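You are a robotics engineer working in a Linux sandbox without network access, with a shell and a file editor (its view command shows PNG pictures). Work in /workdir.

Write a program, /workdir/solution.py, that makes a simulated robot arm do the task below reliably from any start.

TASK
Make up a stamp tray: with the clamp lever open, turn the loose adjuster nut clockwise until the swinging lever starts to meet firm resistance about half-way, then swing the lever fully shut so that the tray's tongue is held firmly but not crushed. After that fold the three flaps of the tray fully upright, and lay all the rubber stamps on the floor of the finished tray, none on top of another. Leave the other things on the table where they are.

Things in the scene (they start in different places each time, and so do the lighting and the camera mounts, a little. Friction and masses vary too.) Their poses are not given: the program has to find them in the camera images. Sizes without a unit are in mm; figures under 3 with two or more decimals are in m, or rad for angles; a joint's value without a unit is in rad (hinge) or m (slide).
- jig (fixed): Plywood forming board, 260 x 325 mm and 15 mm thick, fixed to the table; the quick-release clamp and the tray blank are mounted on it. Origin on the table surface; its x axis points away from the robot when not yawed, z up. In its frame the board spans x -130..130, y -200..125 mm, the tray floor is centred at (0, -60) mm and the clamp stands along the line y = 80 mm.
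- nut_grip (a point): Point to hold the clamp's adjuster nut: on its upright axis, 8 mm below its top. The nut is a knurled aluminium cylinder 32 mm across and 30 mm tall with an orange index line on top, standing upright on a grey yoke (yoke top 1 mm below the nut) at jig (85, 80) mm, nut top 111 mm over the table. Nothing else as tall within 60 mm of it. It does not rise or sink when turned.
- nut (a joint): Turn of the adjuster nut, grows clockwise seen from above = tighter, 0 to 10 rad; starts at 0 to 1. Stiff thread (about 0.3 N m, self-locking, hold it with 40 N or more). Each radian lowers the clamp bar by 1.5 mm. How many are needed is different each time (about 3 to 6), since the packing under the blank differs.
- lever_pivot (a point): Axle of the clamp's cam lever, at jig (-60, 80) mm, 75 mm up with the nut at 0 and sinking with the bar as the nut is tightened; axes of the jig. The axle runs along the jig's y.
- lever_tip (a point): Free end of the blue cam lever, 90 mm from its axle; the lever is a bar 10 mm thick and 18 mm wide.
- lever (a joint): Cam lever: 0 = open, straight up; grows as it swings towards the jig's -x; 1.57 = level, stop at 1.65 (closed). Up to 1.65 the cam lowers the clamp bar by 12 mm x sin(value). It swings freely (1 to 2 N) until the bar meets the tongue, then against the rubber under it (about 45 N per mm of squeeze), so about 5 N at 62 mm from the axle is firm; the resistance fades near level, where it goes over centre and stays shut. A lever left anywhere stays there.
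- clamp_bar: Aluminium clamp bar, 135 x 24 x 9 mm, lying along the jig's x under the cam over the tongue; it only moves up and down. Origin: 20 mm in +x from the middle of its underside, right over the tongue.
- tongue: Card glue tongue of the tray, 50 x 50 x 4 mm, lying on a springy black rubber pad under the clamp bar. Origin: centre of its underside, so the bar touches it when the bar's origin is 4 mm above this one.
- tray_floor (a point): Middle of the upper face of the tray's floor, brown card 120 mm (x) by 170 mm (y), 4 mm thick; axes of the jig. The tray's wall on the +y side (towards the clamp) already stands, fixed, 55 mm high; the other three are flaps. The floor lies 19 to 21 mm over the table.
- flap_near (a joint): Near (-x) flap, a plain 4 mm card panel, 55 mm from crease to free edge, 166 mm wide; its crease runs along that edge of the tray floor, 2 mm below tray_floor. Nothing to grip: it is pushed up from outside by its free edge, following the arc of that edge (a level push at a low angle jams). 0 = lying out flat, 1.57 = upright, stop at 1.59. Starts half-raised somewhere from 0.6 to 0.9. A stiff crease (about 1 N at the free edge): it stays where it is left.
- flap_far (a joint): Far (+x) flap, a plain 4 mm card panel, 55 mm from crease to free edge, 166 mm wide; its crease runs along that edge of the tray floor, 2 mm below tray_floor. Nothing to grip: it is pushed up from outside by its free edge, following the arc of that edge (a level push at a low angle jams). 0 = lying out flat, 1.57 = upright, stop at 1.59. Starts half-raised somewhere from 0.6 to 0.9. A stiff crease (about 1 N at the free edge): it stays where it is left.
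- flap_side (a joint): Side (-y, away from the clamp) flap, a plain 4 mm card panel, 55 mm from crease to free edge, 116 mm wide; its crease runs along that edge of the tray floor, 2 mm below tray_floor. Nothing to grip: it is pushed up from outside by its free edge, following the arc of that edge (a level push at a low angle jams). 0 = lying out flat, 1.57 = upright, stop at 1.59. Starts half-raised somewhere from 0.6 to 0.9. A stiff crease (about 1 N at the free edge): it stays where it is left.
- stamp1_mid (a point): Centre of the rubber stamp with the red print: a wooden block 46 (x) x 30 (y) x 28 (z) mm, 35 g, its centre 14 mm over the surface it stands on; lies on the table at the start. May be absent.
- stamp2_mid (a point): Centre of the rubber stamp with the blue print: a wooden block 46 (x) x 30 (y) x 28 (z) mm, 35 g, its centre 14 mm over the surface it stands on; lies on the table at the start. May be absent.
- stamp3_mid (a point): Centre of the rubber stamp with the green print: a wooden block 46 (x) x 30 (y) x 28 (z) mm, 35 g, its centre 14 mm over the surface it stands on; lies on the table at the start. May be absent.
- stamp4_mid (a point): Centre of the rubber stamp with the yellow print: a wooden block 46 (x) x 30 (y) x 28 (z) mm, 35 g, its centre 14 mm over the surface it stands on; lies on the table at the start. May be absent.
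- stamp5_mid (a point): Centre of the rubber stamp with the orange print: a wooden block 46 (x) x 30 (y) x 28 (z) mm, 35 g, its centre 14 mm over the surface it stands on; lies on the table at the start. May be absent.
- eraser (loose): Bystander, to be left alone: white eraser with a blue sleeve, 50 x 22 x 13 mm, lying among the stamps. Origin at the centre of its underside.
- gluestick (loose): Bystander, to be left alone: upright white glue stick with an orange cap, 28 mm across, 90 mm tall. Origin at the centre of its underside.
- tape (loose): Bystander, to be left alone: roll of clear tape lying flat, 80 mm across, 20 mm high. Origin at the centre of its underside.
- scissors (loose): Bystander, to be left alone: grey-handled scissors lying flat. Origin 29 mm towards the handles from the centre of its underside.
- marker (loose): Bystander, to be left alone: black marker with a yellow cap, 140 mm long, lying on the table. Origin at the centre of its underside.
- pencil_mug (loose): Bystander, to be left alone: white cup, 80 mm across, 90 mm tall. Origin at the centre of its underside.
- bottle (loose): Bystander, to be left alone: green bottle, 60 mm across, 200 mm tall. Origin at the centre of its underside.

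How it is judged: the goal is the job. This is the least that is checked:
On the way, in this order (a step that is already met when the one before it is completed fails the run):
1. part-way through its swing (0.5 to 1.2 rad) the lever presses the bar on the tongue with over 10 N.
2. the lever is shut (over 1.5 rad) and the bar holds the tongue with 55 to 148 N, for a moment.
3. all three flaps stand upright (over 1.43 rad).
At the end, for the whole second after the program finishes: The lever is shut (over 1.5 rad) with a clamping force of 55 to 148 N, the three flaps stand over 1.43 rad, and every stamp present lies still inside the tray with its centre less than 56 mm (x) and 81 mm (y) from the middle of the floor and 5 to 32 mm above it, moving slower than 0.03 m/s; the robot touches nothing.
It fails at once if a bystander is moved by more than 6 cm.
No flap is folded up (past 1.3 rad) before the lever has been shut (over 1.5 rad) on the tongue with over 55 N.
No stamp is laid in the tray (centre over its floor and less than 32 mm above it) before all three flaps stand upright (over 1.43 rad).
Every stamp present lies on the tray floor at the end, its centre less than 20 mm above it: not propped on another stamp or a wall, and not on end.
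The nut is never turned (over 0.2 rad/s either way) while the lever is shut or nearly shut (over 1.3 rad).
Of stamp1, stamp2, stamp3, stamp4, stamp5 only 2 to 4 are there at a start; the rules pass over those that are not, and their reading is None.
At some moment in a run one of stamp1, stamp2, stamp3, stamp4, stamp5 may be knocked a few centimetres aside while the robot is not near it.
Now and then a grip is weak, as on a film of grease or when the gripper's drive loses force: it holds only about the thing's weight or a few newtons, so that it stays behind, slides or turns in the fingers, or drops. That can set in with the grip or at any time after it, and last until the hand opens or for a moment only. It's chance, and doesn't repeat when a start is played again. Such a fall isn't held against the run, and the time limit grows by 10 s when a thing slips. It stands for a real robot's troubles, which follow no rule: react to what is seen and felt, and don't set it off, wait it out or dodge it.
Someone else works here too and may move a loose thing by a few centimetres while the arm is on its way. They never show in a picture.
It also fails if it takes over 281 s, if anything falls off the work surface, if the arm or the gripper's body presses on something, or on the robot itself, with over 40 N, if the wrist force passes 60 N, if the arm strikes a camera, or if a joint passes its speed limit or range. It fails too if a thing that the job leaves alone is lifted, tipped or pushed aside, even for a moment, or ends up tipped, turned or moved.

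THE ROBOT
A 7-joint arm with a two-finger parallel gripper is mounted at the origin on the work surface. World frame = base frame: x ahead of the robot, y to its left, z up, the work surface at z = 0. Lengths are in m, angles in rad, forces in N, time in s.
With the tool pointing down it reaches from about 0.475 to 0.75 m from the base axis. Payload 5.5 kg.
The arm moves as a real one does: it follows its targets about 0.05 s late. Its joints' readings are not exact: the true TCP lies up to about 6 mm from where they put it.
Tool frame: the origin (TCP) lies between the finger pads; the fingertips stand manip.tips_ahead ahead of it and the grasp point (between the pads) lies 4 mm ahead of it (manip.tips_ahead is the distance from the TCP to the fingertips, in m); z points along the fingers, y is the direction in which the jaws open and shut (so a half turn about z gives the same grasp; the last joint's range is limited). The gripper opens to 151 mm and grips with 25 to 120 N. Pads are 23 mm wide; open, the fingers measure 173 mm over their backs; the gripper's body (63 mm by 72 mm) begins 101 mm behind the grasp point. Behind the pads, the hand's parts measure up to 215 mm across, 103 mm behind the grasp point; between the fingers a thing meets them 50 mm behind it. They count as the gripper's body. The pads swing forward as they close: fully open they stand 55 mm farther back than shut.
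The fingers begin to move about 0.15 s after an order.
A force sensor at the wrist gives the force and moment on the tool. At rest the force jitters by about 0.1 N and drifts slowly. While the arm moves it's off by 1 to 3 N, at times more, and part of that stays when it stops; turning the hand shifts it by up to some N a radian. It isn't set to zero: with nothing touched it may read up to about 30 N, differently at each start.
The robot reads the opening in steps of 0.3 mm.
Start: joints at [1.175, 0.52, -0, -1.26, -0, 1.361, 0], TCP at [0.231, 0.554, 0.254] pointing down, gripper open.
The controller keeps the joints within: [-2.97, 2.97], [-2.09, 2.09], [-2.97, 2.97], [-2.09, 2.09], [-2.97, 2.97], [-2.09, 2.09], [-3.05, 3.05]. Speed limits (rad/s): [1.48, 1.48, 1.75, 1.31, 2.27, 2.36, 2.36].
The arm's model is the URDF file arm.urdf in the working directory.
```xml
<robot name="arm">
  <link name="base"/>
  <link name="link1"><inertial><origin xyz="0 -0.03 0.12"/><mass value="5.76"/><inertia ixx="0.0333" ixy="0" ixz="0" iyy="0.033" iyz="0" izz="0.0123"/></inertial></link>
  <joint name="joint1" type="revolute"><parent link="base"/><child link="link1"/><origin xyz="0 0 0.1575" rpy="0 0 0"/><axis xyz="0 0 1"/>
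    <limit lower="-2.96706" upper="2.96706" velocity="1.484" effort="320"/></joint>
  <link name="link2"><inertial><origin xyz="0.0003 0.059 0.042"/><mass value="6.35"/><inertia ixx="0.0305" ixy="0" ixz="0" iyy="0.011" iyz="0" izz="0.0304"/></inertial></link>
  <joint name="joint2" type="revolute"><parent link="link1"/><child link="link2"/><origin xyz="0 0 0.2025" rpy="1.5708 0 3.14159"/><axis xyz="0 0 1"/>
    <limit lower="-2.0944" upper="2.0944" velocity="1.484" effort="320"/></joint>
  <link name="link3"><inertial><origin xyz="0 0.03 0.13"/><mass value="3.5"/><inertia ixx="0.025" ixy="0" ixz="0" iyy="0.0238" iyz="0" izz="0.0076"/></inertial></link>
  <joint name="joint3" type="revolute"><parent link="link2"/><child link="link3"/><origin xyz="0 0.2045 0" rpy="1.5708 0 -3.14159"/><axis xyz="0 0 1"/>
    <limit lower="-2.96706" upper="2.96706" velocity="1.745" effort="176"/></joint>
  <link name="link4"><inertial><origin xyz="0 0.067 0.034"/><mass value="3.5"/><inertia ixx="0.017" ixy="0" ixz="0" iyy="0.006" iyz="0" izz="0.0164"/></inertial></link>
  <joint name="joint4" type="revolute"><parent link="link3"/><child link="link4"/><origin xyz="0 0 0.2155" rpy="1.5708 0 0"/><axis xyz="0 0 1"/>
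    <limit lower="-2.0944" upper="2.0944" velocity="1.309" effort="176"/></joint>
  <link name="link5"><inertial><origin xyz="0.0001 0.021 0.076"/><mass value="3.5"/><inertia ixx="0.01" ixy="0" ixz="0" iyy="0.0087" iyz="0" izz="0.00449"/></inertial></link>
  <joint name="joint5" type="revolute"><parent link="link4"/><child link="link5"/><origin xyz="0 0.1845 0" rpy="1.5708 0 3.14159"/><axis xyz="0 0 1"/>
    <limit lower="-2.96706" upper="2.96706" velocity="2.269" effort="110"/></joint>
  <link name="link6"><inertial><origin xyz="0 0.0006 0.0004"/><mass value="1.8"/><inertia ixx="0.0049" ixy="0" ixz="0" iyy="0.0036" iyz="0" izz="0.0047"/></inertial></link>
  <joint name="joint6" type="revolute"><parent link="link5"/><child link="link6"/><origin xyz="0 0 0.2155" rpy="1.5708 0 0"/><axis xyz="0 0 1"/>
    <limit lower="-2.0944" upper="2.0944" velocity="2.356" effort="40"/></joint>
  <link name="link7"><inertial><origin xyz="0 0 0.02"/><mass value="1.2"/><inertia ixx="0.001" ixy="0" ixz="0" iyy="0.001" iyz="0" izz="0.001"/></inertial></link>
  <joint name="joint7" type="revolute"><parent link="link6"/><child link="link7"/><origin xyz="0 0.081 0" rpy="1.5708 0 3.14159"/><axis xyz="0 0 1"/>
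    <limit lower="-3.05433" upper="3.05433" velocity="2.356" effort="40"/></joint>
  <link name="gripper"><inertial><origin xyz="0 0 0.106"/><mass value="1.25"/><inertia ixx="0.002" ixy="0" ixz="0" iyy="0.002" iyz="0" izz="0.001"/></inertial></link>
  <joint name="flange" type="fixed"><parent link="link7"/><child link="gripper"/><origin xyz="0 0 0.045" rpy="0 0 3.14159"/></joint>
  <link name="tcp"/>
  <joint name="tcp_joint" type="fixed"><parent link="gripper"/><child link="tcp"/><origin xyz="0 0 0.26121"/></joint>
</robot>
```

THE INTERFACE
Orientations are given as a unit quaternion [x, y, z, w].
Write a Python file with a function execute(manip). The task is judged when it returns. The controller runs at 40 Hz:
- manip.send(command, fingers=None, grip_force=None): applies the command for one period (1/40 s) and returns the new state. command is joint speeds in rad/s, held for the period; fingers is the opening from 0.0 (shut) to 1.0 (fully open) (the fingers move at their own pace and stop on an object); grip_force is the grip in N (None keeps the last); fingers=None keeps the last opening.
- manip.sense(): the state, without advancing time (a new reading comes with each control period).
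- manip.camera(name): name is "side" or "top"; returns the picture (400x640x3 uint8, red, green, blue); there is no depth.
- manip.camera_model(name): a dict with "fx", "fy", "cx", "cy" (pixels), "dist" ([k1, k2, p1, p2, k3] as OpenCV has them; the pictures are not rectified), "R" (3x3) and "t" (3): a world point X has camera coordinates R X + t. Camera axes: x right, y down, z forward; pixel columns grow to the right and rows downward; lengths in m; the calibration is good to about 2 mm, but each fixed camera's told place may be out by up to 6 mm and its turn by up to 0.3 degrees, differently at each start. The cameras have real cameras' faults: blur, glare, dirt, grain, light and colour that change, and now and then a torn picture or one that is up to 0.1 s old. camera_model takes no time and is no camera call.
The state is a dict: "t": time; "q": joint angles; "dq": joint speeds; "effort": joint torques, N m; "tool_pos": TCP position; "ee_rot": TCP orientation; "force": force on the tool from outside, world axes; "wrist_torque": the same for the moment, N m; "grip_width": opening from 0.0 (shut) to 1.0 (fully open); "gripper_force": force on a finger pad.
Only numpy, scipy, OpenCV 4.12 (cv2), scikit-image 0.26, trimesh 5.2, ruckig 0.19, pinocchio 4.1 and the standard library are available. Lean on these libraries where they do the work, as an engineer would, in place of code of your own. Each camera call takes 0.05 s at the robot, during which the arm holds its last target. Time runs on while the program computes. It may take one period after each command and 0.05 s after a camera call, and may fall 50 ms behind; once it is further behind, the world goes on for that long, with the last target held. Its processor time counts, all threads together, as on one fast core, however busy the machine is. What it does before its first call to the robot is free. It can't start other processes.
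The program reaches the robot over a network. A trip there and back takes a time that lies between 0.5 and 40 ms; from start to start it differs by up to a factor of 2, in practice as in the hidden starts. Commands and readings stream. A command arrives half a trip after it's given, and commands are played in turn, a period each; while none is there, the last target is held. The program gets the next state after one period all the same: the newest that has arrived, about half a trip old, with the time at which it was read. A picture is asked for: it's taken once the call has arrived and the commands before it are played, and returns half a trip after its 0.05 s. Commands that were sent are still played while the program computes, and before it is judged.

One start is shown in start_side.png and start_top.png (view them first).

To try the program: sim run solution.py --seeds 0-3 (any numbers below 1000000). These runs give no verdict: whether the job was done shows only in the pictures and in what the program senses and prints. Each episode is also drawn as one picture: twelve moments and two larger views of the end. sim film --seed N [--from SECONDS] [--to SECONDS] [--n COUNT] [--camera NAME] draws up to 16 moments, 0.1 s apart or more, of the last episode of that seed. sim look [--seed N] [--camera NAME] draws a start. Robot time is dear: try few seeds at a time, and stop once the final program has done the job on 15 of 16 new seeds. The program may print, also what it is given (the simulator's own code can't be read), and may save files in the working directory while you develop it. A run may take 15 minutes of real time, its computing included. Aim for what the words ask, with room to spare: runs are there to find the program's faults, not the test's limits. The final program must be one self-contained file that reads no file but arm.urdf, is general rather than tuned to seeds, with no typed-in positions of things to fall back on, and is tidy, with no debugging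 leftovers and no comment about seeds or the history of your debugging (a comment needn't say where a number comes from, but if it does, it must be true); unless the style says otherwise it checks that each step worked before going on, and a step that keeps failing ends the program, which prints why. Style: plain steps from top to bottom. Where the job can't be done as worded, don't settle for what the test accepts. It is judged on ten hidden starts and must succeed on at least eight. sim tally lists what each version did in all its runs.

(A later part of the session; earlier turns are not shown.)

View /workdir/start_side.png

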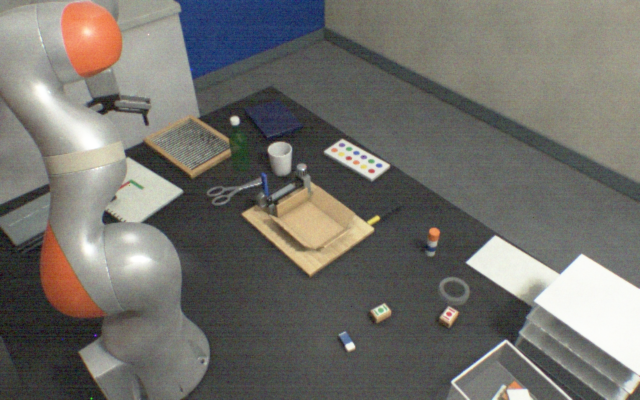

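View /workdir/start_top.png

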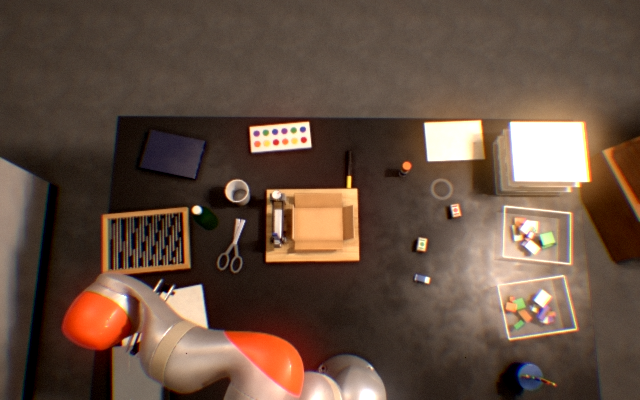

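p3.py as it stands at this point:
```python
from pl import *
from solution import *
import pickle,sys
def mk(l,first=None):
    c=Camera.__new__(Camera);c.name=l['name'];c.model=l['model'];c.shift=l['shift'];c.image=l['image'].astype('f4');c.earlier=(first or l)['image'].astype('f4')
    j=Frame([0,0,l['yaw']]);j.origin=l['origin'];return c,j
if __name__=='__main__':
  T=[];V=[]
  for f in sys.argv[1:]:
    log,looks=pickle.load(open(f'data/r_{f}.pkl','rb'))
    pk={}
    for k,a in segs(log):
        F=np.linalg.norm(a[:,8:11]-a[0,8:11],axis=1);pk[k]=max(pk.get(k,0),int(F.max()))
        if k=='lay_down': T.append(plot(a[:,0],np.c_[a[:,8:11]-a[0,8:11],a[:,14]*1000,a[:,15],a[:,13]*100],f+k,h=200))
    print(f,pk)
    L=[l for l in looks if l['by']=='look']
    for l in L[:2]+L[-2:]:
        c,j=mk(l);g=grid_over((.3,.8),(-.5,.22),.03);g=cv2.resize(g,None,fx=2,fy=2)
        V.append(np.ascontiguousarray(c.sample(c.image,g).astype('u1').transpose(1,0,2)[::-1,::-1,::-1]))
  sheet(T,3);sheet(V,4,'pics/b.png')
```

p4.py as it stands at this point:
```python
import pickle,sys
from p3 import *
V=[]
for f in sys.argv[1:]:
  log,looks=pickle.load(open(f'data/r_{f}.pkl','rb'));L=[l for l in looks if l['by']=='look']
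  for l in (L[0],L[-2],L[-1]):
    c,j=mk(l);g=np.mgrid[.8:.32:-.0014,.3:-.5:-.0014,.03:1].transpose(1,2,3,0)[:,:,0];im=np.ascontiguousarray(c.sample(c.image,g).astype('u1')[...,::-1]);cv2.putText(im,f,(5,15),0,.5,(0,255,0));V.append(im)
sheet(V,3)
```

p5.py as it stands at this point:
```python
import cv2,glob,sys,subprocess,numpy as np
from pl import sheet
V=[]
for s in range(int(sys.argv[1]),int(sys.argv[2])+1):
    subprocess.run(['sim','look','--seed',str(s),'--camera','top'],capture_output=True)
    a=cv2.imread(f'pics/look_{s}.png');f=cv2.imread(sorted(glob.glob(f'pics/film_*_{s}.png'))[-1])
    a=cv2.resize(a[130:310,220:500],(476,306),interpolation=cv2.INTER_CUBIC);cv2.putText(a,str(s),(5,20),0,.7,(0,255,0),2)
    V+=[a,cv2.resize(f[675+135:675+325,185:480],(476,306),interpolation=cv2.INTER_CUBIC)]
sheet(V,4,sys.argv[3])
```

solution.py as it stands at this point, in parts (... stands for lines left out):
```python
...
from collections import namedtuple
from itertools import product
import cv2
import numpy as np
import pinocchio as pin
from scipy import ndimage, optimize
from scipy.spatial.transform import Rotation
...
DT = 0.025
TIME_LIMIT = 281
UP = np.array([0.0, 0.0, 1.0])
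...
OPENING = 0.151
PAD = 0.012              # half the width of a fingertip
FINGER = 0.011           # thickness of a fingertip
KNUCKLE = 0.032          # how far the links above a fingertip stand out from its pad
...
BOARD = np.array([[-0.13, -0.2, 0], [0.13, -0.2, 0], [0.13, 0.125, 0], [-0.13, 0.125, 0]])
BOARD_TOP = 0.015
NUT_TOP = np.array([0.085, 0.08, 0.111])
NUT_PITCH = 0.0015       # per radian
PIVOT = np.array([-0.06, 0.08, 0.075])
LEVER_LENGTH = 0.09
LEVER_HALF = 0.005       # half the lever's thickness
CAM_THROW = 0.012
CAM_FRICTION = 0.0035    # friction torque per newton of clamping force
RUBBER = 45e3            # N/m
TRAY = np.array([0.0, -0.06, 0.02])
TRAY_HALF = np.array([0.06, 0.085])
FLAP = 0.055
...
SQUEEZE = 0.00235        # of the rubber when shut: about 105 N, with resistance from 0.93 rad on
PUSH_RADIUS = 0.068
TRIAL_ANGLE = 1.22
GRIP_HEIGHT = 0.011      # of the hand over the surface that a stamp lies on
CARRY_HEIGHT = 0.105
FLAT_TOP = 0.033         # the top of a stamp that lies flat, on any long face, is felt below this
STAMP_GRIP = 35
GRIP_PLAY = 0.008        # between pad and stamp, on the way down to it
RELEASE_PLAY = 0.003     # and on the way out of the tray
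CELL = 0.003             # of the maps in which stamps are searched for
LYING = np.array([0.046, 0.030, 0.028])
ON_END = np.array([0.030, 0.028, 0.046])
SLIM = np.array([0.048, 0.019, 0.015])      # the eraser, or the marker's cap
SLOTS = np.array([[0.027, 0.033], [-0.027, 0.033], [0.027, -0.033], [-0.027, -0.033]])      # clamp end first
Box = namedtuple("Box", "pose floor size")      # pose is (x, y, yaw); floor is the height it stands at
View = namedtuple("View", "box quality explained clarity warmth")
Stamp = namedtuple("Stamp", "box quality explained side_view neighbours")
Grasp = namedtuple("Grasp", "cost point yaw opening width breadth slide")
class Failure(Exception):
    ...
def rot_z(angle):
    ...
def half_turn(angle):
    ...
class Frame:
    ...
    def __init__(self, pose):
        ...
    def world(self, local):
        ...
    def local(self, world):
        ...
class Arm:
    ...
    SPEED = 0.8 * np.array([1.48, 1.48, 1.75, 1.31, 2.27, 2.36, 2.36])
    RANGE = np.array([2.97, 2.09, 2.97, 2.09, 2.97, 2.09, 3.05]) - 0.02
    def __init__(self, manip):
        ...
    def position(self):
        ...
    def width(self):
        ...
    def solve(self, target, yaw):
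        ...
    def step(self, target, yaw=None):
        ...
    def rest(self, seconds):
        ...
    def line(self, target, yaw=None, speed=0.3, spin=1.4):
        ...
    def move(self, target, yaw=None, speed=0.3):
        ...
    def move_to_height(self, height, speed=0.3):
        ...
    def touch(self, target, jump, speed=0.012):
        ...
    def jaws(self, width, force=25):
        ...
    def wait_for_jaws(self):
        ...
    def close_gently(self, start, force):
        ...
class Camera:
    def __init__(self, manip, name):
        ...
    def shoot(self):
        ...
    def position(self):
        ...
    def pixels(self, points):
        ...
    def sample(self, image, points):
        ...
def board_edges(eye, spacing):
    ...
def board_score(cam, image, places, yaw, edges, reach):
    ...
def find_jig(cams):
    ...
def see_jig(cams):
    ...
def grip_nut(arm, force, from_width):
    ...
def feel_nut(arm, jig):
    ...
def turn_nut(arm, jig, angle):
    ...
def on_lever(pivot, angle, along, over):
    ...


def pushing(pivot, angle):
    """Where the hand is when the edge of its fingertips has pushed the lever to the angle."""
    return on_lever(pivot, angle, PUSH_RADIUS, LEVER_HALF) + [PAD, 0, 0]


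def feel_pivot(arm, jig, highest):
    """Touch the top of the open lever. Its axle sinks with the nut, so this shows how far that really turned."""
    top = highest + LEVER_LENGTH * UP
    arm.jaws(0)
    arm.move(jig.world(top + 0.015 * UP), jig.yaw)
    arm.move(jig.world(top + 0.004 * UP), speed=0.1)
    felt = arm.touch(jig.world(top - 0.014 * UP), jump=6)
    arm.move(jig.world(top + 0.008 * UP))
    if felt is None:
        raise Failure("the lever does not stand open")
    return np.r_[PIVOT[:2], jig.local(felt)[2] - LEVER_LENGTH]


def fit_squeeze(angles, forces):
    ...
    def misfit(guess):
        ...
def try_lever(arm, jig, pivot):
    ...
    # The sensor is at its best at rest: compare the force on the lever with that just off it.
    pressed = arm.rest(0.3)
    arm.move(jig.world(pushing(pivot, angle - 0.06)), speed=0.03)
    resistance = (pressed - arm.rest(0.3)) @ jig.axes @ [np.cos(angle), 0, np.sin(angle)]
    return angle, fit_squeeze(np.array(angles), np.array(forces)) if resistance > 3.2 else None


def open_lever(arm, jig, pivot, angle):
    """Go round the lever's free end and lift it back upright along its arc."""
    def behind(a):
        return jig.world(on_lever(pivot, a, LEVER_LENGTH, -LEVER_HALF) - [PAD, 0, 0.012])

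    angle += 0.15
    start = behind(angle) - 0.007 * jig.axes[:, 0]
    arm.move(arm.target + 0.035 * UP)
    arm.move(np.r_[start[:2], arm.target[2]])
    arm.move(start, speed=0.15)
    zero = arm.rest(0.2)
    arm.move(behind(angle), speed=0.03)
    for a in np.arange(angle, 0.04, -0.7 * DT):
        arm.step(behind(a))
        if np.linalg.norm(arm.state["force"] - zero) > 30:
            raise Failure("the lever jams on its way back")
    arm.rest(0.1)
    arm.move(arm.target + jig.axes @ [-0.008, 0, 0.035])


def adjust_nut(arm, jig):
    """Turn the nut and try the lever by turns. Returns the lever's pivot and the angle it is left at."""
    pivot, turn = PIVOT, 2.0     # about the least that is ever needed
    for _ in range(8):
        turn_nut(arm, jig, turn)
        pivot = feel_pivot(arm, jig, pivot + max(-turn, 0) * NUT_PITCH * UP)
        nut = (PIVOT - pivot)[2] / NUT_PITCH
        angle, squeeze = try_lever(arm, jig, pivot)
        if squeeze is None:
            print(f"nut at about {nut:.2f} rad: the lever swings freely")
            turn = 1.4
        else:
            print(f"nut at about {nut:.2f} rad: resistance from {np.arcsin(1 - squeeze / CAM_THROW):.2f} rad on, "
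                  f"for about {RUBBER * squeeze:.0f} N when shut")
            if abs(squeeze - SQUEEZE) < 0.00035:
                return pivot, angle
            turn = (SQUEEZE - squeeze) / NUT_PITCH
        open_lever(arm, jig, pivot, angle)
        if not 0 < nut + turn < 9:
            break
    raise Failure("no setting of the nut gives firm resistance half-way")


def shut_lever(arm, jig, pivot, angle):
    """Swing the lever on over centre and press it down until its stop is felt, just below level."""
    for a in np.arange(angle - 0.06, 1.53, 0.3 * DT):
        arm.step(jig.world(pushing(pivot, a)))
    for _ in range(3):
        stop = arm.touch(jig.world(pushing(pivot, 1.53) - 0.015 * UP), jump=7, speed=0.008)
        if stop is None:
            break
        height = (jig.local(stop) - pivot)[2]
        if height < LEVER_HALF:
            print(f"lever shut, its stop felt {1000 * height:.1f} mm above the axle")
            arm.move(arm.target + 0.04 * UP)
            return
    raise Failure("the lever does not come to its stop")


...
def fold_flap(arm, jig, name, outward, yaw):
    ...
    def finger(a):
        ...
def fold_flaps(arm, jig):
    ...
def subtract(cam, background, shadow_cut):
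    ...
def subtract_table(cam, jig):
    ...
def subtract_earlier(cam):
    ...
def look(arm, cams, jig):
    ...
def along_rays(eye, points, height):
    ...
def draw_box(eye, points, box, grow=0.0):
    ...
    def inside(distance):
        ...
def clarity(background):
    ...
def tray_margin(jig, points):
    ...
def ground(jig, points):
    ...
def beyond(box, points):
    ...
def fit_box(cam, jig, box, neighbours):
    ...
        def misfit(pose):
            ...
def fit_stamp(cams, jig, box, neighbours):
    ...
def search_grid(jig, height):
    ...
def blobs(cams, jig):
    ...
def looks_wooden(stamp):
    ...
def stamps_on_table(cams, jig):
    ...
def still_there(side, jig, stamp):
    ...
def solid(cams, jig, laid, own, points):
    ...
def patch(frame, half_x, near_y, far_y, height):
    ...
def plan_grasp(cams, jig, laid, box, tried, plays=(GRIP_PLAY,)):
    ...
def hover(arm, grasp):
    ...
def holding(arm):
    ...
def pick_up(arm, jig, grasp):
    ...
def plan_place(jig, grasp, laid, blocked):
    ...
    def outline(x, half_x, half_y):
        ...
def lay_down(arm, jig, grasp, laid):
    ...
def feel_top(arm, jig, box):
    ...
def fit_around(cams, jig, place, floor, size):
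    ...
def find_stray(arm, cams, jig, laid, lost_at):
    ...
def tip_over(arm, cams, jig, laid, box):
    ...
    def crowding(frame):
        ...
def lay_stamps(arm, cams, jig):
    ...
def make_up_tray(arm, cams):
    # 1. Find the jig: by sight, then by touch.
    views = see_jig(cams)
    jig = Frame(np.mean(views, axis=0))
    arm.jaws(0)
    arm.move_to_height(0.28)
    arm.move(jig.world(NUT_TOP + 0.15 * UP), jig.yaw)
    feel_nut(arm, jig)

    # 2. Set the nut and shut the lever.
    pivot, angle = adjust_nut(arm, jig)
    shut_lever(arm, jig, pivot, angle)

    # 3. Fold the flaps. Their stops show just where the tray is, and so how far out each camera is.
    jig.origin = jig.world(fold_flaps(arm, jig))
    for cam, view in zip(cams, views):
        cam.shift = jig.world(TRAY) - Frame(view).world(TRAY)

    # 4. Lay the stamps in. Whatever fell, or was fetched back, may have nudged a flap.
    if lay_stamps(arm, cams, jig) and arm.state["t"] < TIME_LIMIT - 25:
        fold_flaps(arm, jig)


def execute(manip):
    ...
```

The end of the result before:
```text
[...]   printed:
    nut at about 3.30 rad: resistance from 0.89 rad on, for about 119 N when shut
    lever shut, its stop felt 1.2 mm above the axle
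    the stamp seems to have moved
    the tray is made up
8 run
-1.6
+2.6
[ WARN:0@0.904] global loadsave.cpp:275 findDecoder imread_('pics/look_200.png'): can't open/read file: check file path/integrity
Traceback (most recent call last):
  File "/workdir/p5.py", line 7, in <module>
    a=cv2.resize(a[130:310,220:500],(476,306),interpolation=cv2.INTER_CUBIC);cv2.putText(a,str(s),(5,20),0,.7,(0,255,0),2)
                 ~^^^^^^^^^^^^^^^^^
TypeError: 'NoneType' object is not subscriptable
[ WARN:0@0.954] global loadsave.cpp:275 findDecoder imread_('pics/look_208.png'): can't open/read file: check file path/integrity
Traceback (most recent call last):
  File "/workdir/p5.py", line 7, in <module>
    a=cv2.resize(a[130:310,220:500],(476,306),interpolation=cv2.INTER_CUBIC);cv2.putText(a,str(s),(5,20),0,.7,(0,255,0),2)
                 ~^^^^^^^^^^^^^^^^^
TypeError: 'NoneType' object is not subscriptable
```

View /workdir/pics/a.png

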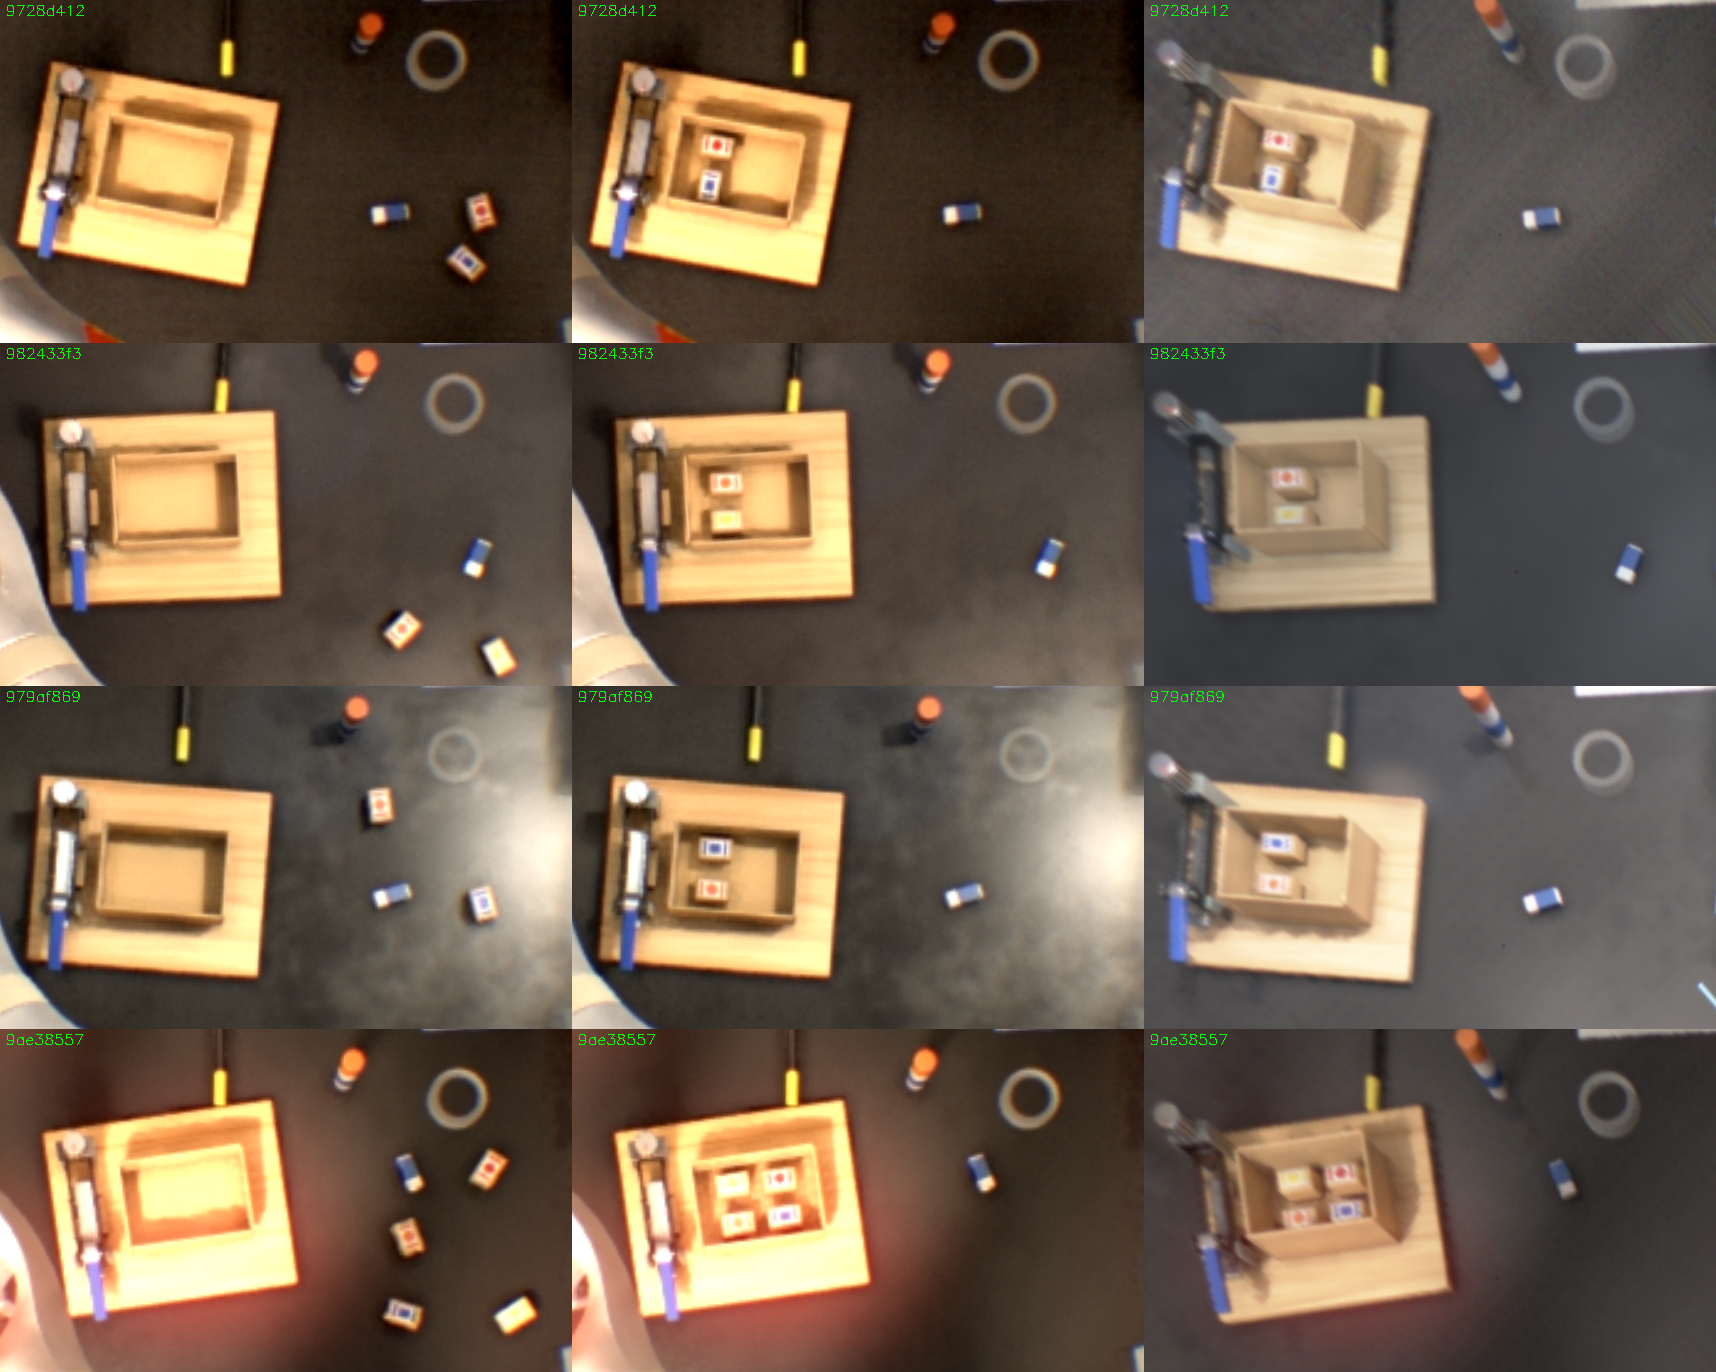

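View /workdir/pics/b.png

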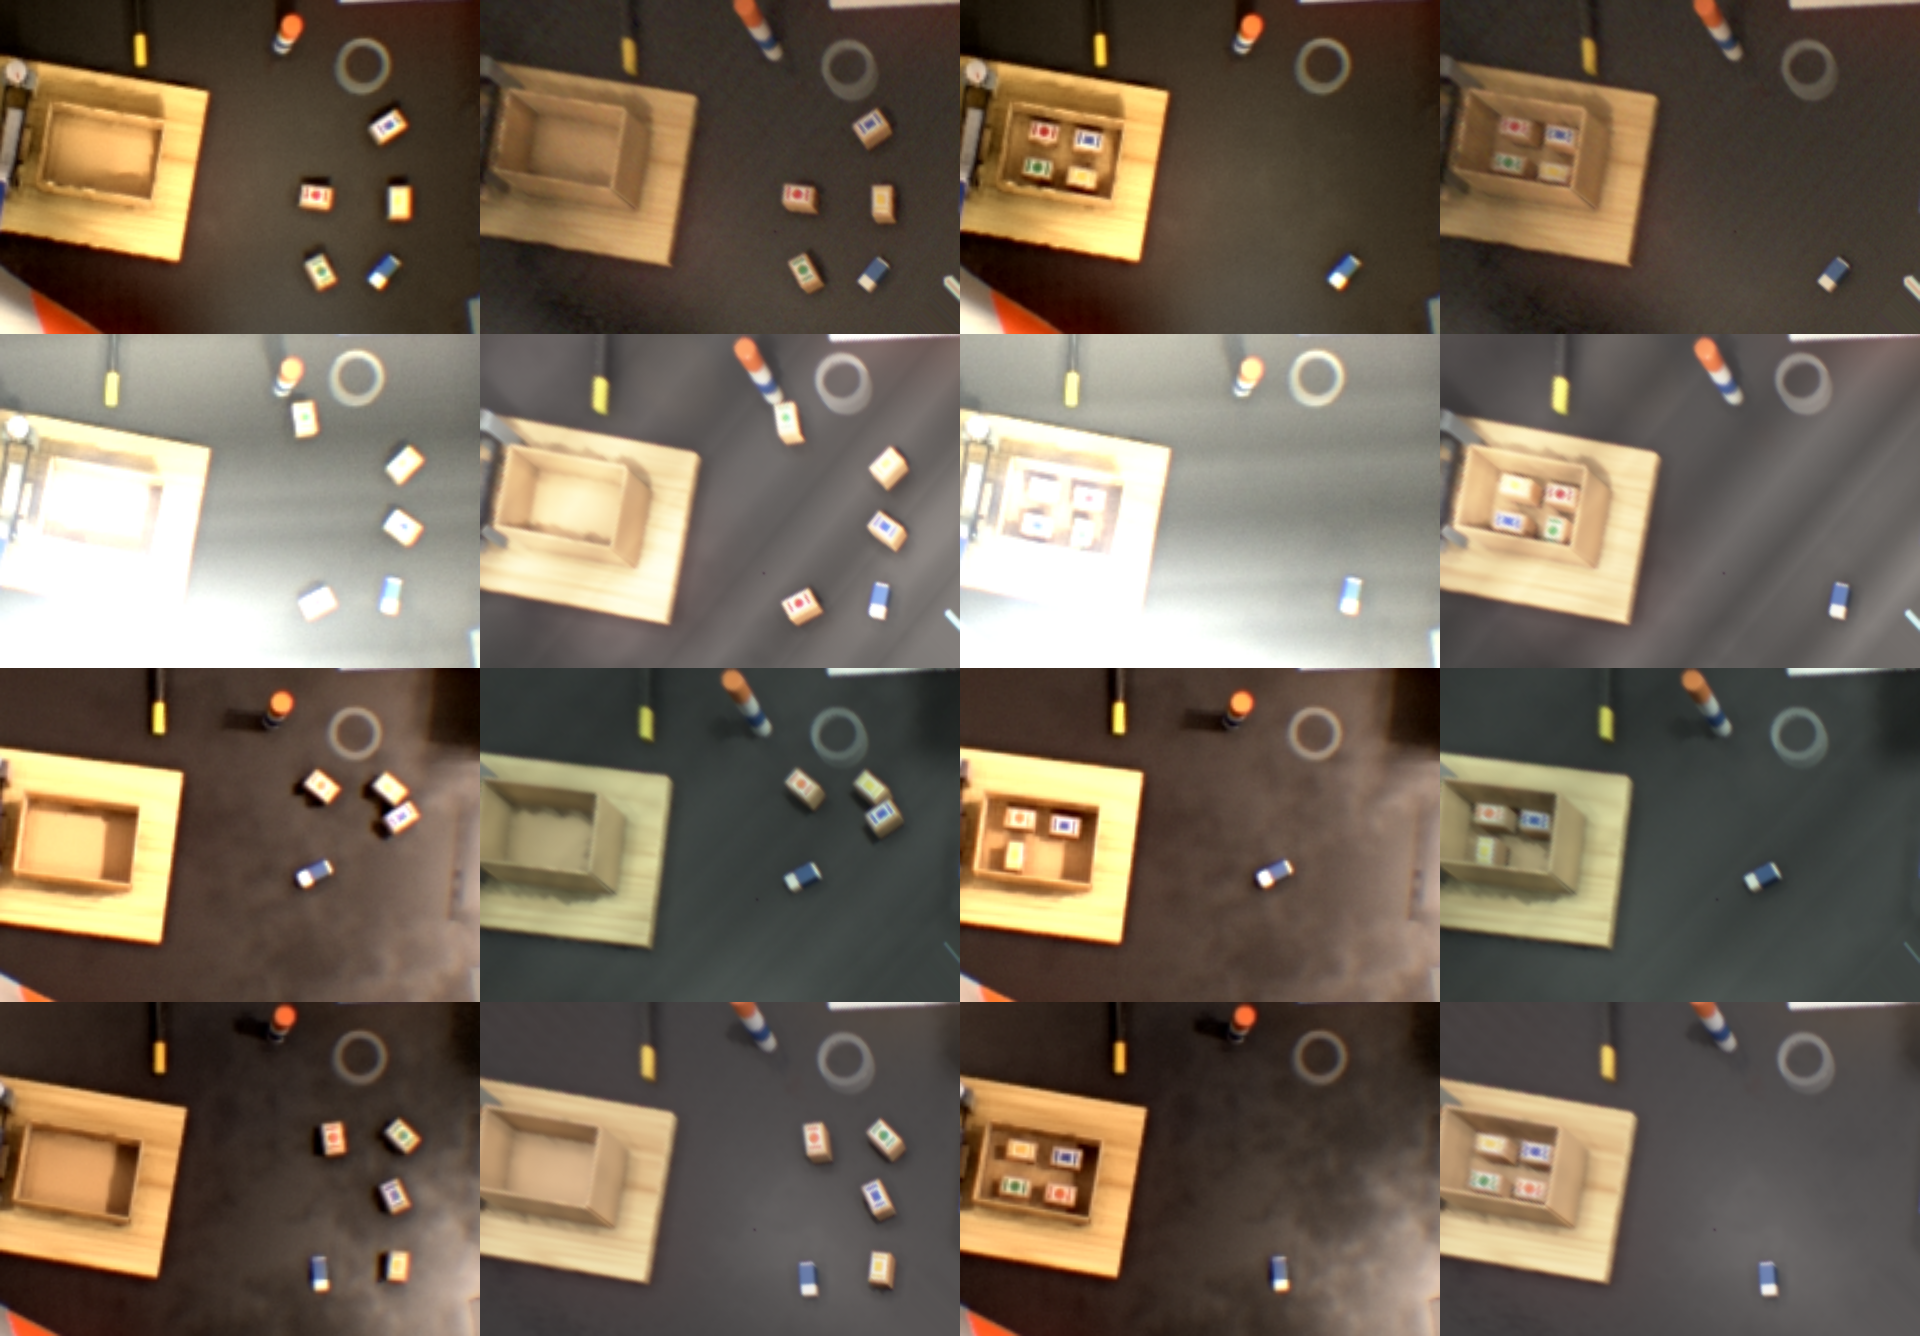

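```bash
cd /workdir; sed -i "s|subprocess.run(\['sim','look','--seed',str(s),'--camera','top'\],capture_output=True)|p=subprocess.run(['sim','look','--seed',str(s),'--camera','top'],capture_output=True,text=True).stdout.split()[-1]|; s|cv2.imread(f'pics/look_{s}.png')|cv2.imread(p)|" p5.py
python p5.py 200 207 pics/c.png; python p5.py 208 215 pics/d.png
python - <<'E'
import pickle,numpy as np
from p3 import *
T=[]
for f in ('74bd572e','8ca7e4f4','9ae38557','982433f3','584e423e','63307ce8','5e5d5dd0'):
    log,looks=pickle.load(open(f'data/r_{f}.pkl','rb'));_,j=mk(looks[0])
    S=segs(log);last=None
    for n,(k,a) in enumerate(S):
        if k=='feel_pivot': pz=j.local(a[:,5:8])[:,2].min()-.022-.09+.0005
        if k not in('try_lever','open_lever','shut_lever'):continue
        p=j.local(a[:,1:4]);p=np.vstack([p[:3],p[:-3]])-[-.06,.08,pz]
        still=np.flatnonzero(np.linalg.norm(np.diff(a[:,1:4],axis=0),axis=1)<1e-9)
        if k!='shut_lever': zero=a[still[5]+1,8:11] if k=='open_lever' else a[still[8],8:11]
        else: zero=S[n-1][1][-3:,8:11].mean(0)
        F=(a[:,8:11]-zero)@j.axes
        if k=='open_lever':
            m=np.arange(len(a))>still[-5-np.argmax(np.diff(still[::-1][4:])<-5)] if 0 else np.arange(len(a))>still[6]
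            th=np.arcsin(np.clip(-(p[:,0]+.012)/.0901,-1,1))-.055
            tq=F[:,0]*.09*np.cos(th+.055)+F[:,2]*.09*np.sin(th+.055)
            g=np.arange(.5,1.19,.02);o=np.interp(g,th[m][::-1][6:],tq[m][::-1][6:]) if 0 else np.array([np.mean(tq[m&(abs(th-x)<.03)]) for x in g])
            c=np.array([np.mean(last[1][abs(last[0]-x)<.03]) for x in g])
            Fc=(c+o)/2/(.012*np.cos(g));Fc-=np.mean(Fc[g<.8]*np.cos(g[g<.8]))/np.cos(g)
            print(f,'open/close  F at 1.15: %.0f N'%Fc[abs(g-1.15)<.035].mean(),' model: %.0f N'%(45*(last[2]-12*(1-np.sin(1.15)))))
            T.append(plot(g,np.c_[c,o],f+' close/open',w=450,h=220))
        else:
            x=p[:,0]-.012;z=p[:,2];th=np.arctan2(-x,z)+np.arcsin(.005/np.hypot(x,z));tq=F[:,0]*z-F[:,2]*x
            if k=='try_lever':
                m=(th>.3)&(np.arange(len(a))<np.argmax(th>th.max()-1e-4));last=(th[m],tq[m],1e3*fit_squeeze(th[m],tq[m]/.068))
            else:
                m=(th>1.25)&(th<1.5)&(np.arange(len(a))<np.argmax(th>1.5));A=np.r_[last[0],th[m]];B=np.r_[last[1],tq[m]]
                mod=lambda v:v[0]+np.maximum(0,v[1]-12*(1-np.sin(A)))*v[2]*(12*np.cos(A)+v[3])/1e3
                r=optimize.least_squares(lambda v:mod(v)-B,[.1,2.3,35,5]).x
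                print(f,'full sweep: squeeze %.2f mm, k %.0f N/mm, friction arm %.1f mm -> %.0f N'%(*r[1:],r[1]*r[2]));T.append(plot(A,np.c_[B,mod(r)],f+' sweep',w=450,h=220))
sheet(T,4)
E
```

View /workdir/pics/a.png

View /workdir/pics/c.png

View /workdir/pics/d.png

```text
74bd572e open/close  F at 1.15: 65 N  model: 93 N
74bd572e full sweep: squeeze 2.35 mm, k 28 N/mm, friction arm 6.0 mm -> 67 N
8ca7e4f4 open/close  F at 1.15: 47 N  model: 75 N
8ca7e4f4 full sweep: squeeze 2.23 mm, k 29 N/mm, friction arm 6.2 mm -> 65 N
9ae38557 open/close  F at 1.15: 9 N  model: 10 N
9ae38557 full sweep: squeeze 2.28 mm, k 30 N/mm, friction arm 5.5 mm -> 69 N
982433f3 open/close  F at 1.15: 28 N  model: 41 N
982433f3 full sweep: squeeze 2.33 mm, k 29 N/mm, friction arm 7.3 mm -> 67 N
584e423e open/close  F at 1.15: 30 N  model: 35 N
584e423e full sweep: squeeze 2.32 mm, k 32 N/mm, friction arm 6.0 mm -> 75 N
63307ce8 open/close  F at 1.15: 19 N  model: 26 N
63307ce8 full sweep: squeeze 2.28 mm, k 27 N/mm, friction arm 6.4 mm -> 62 N
5e5d5dd0 open/close  F at 1.15: 29 N  model: 40 N
5e5d5dd0 full sweep: squeeze 2.24 mm, k 34 N/mm, friction arm 5.3 mm -> 77 N
```

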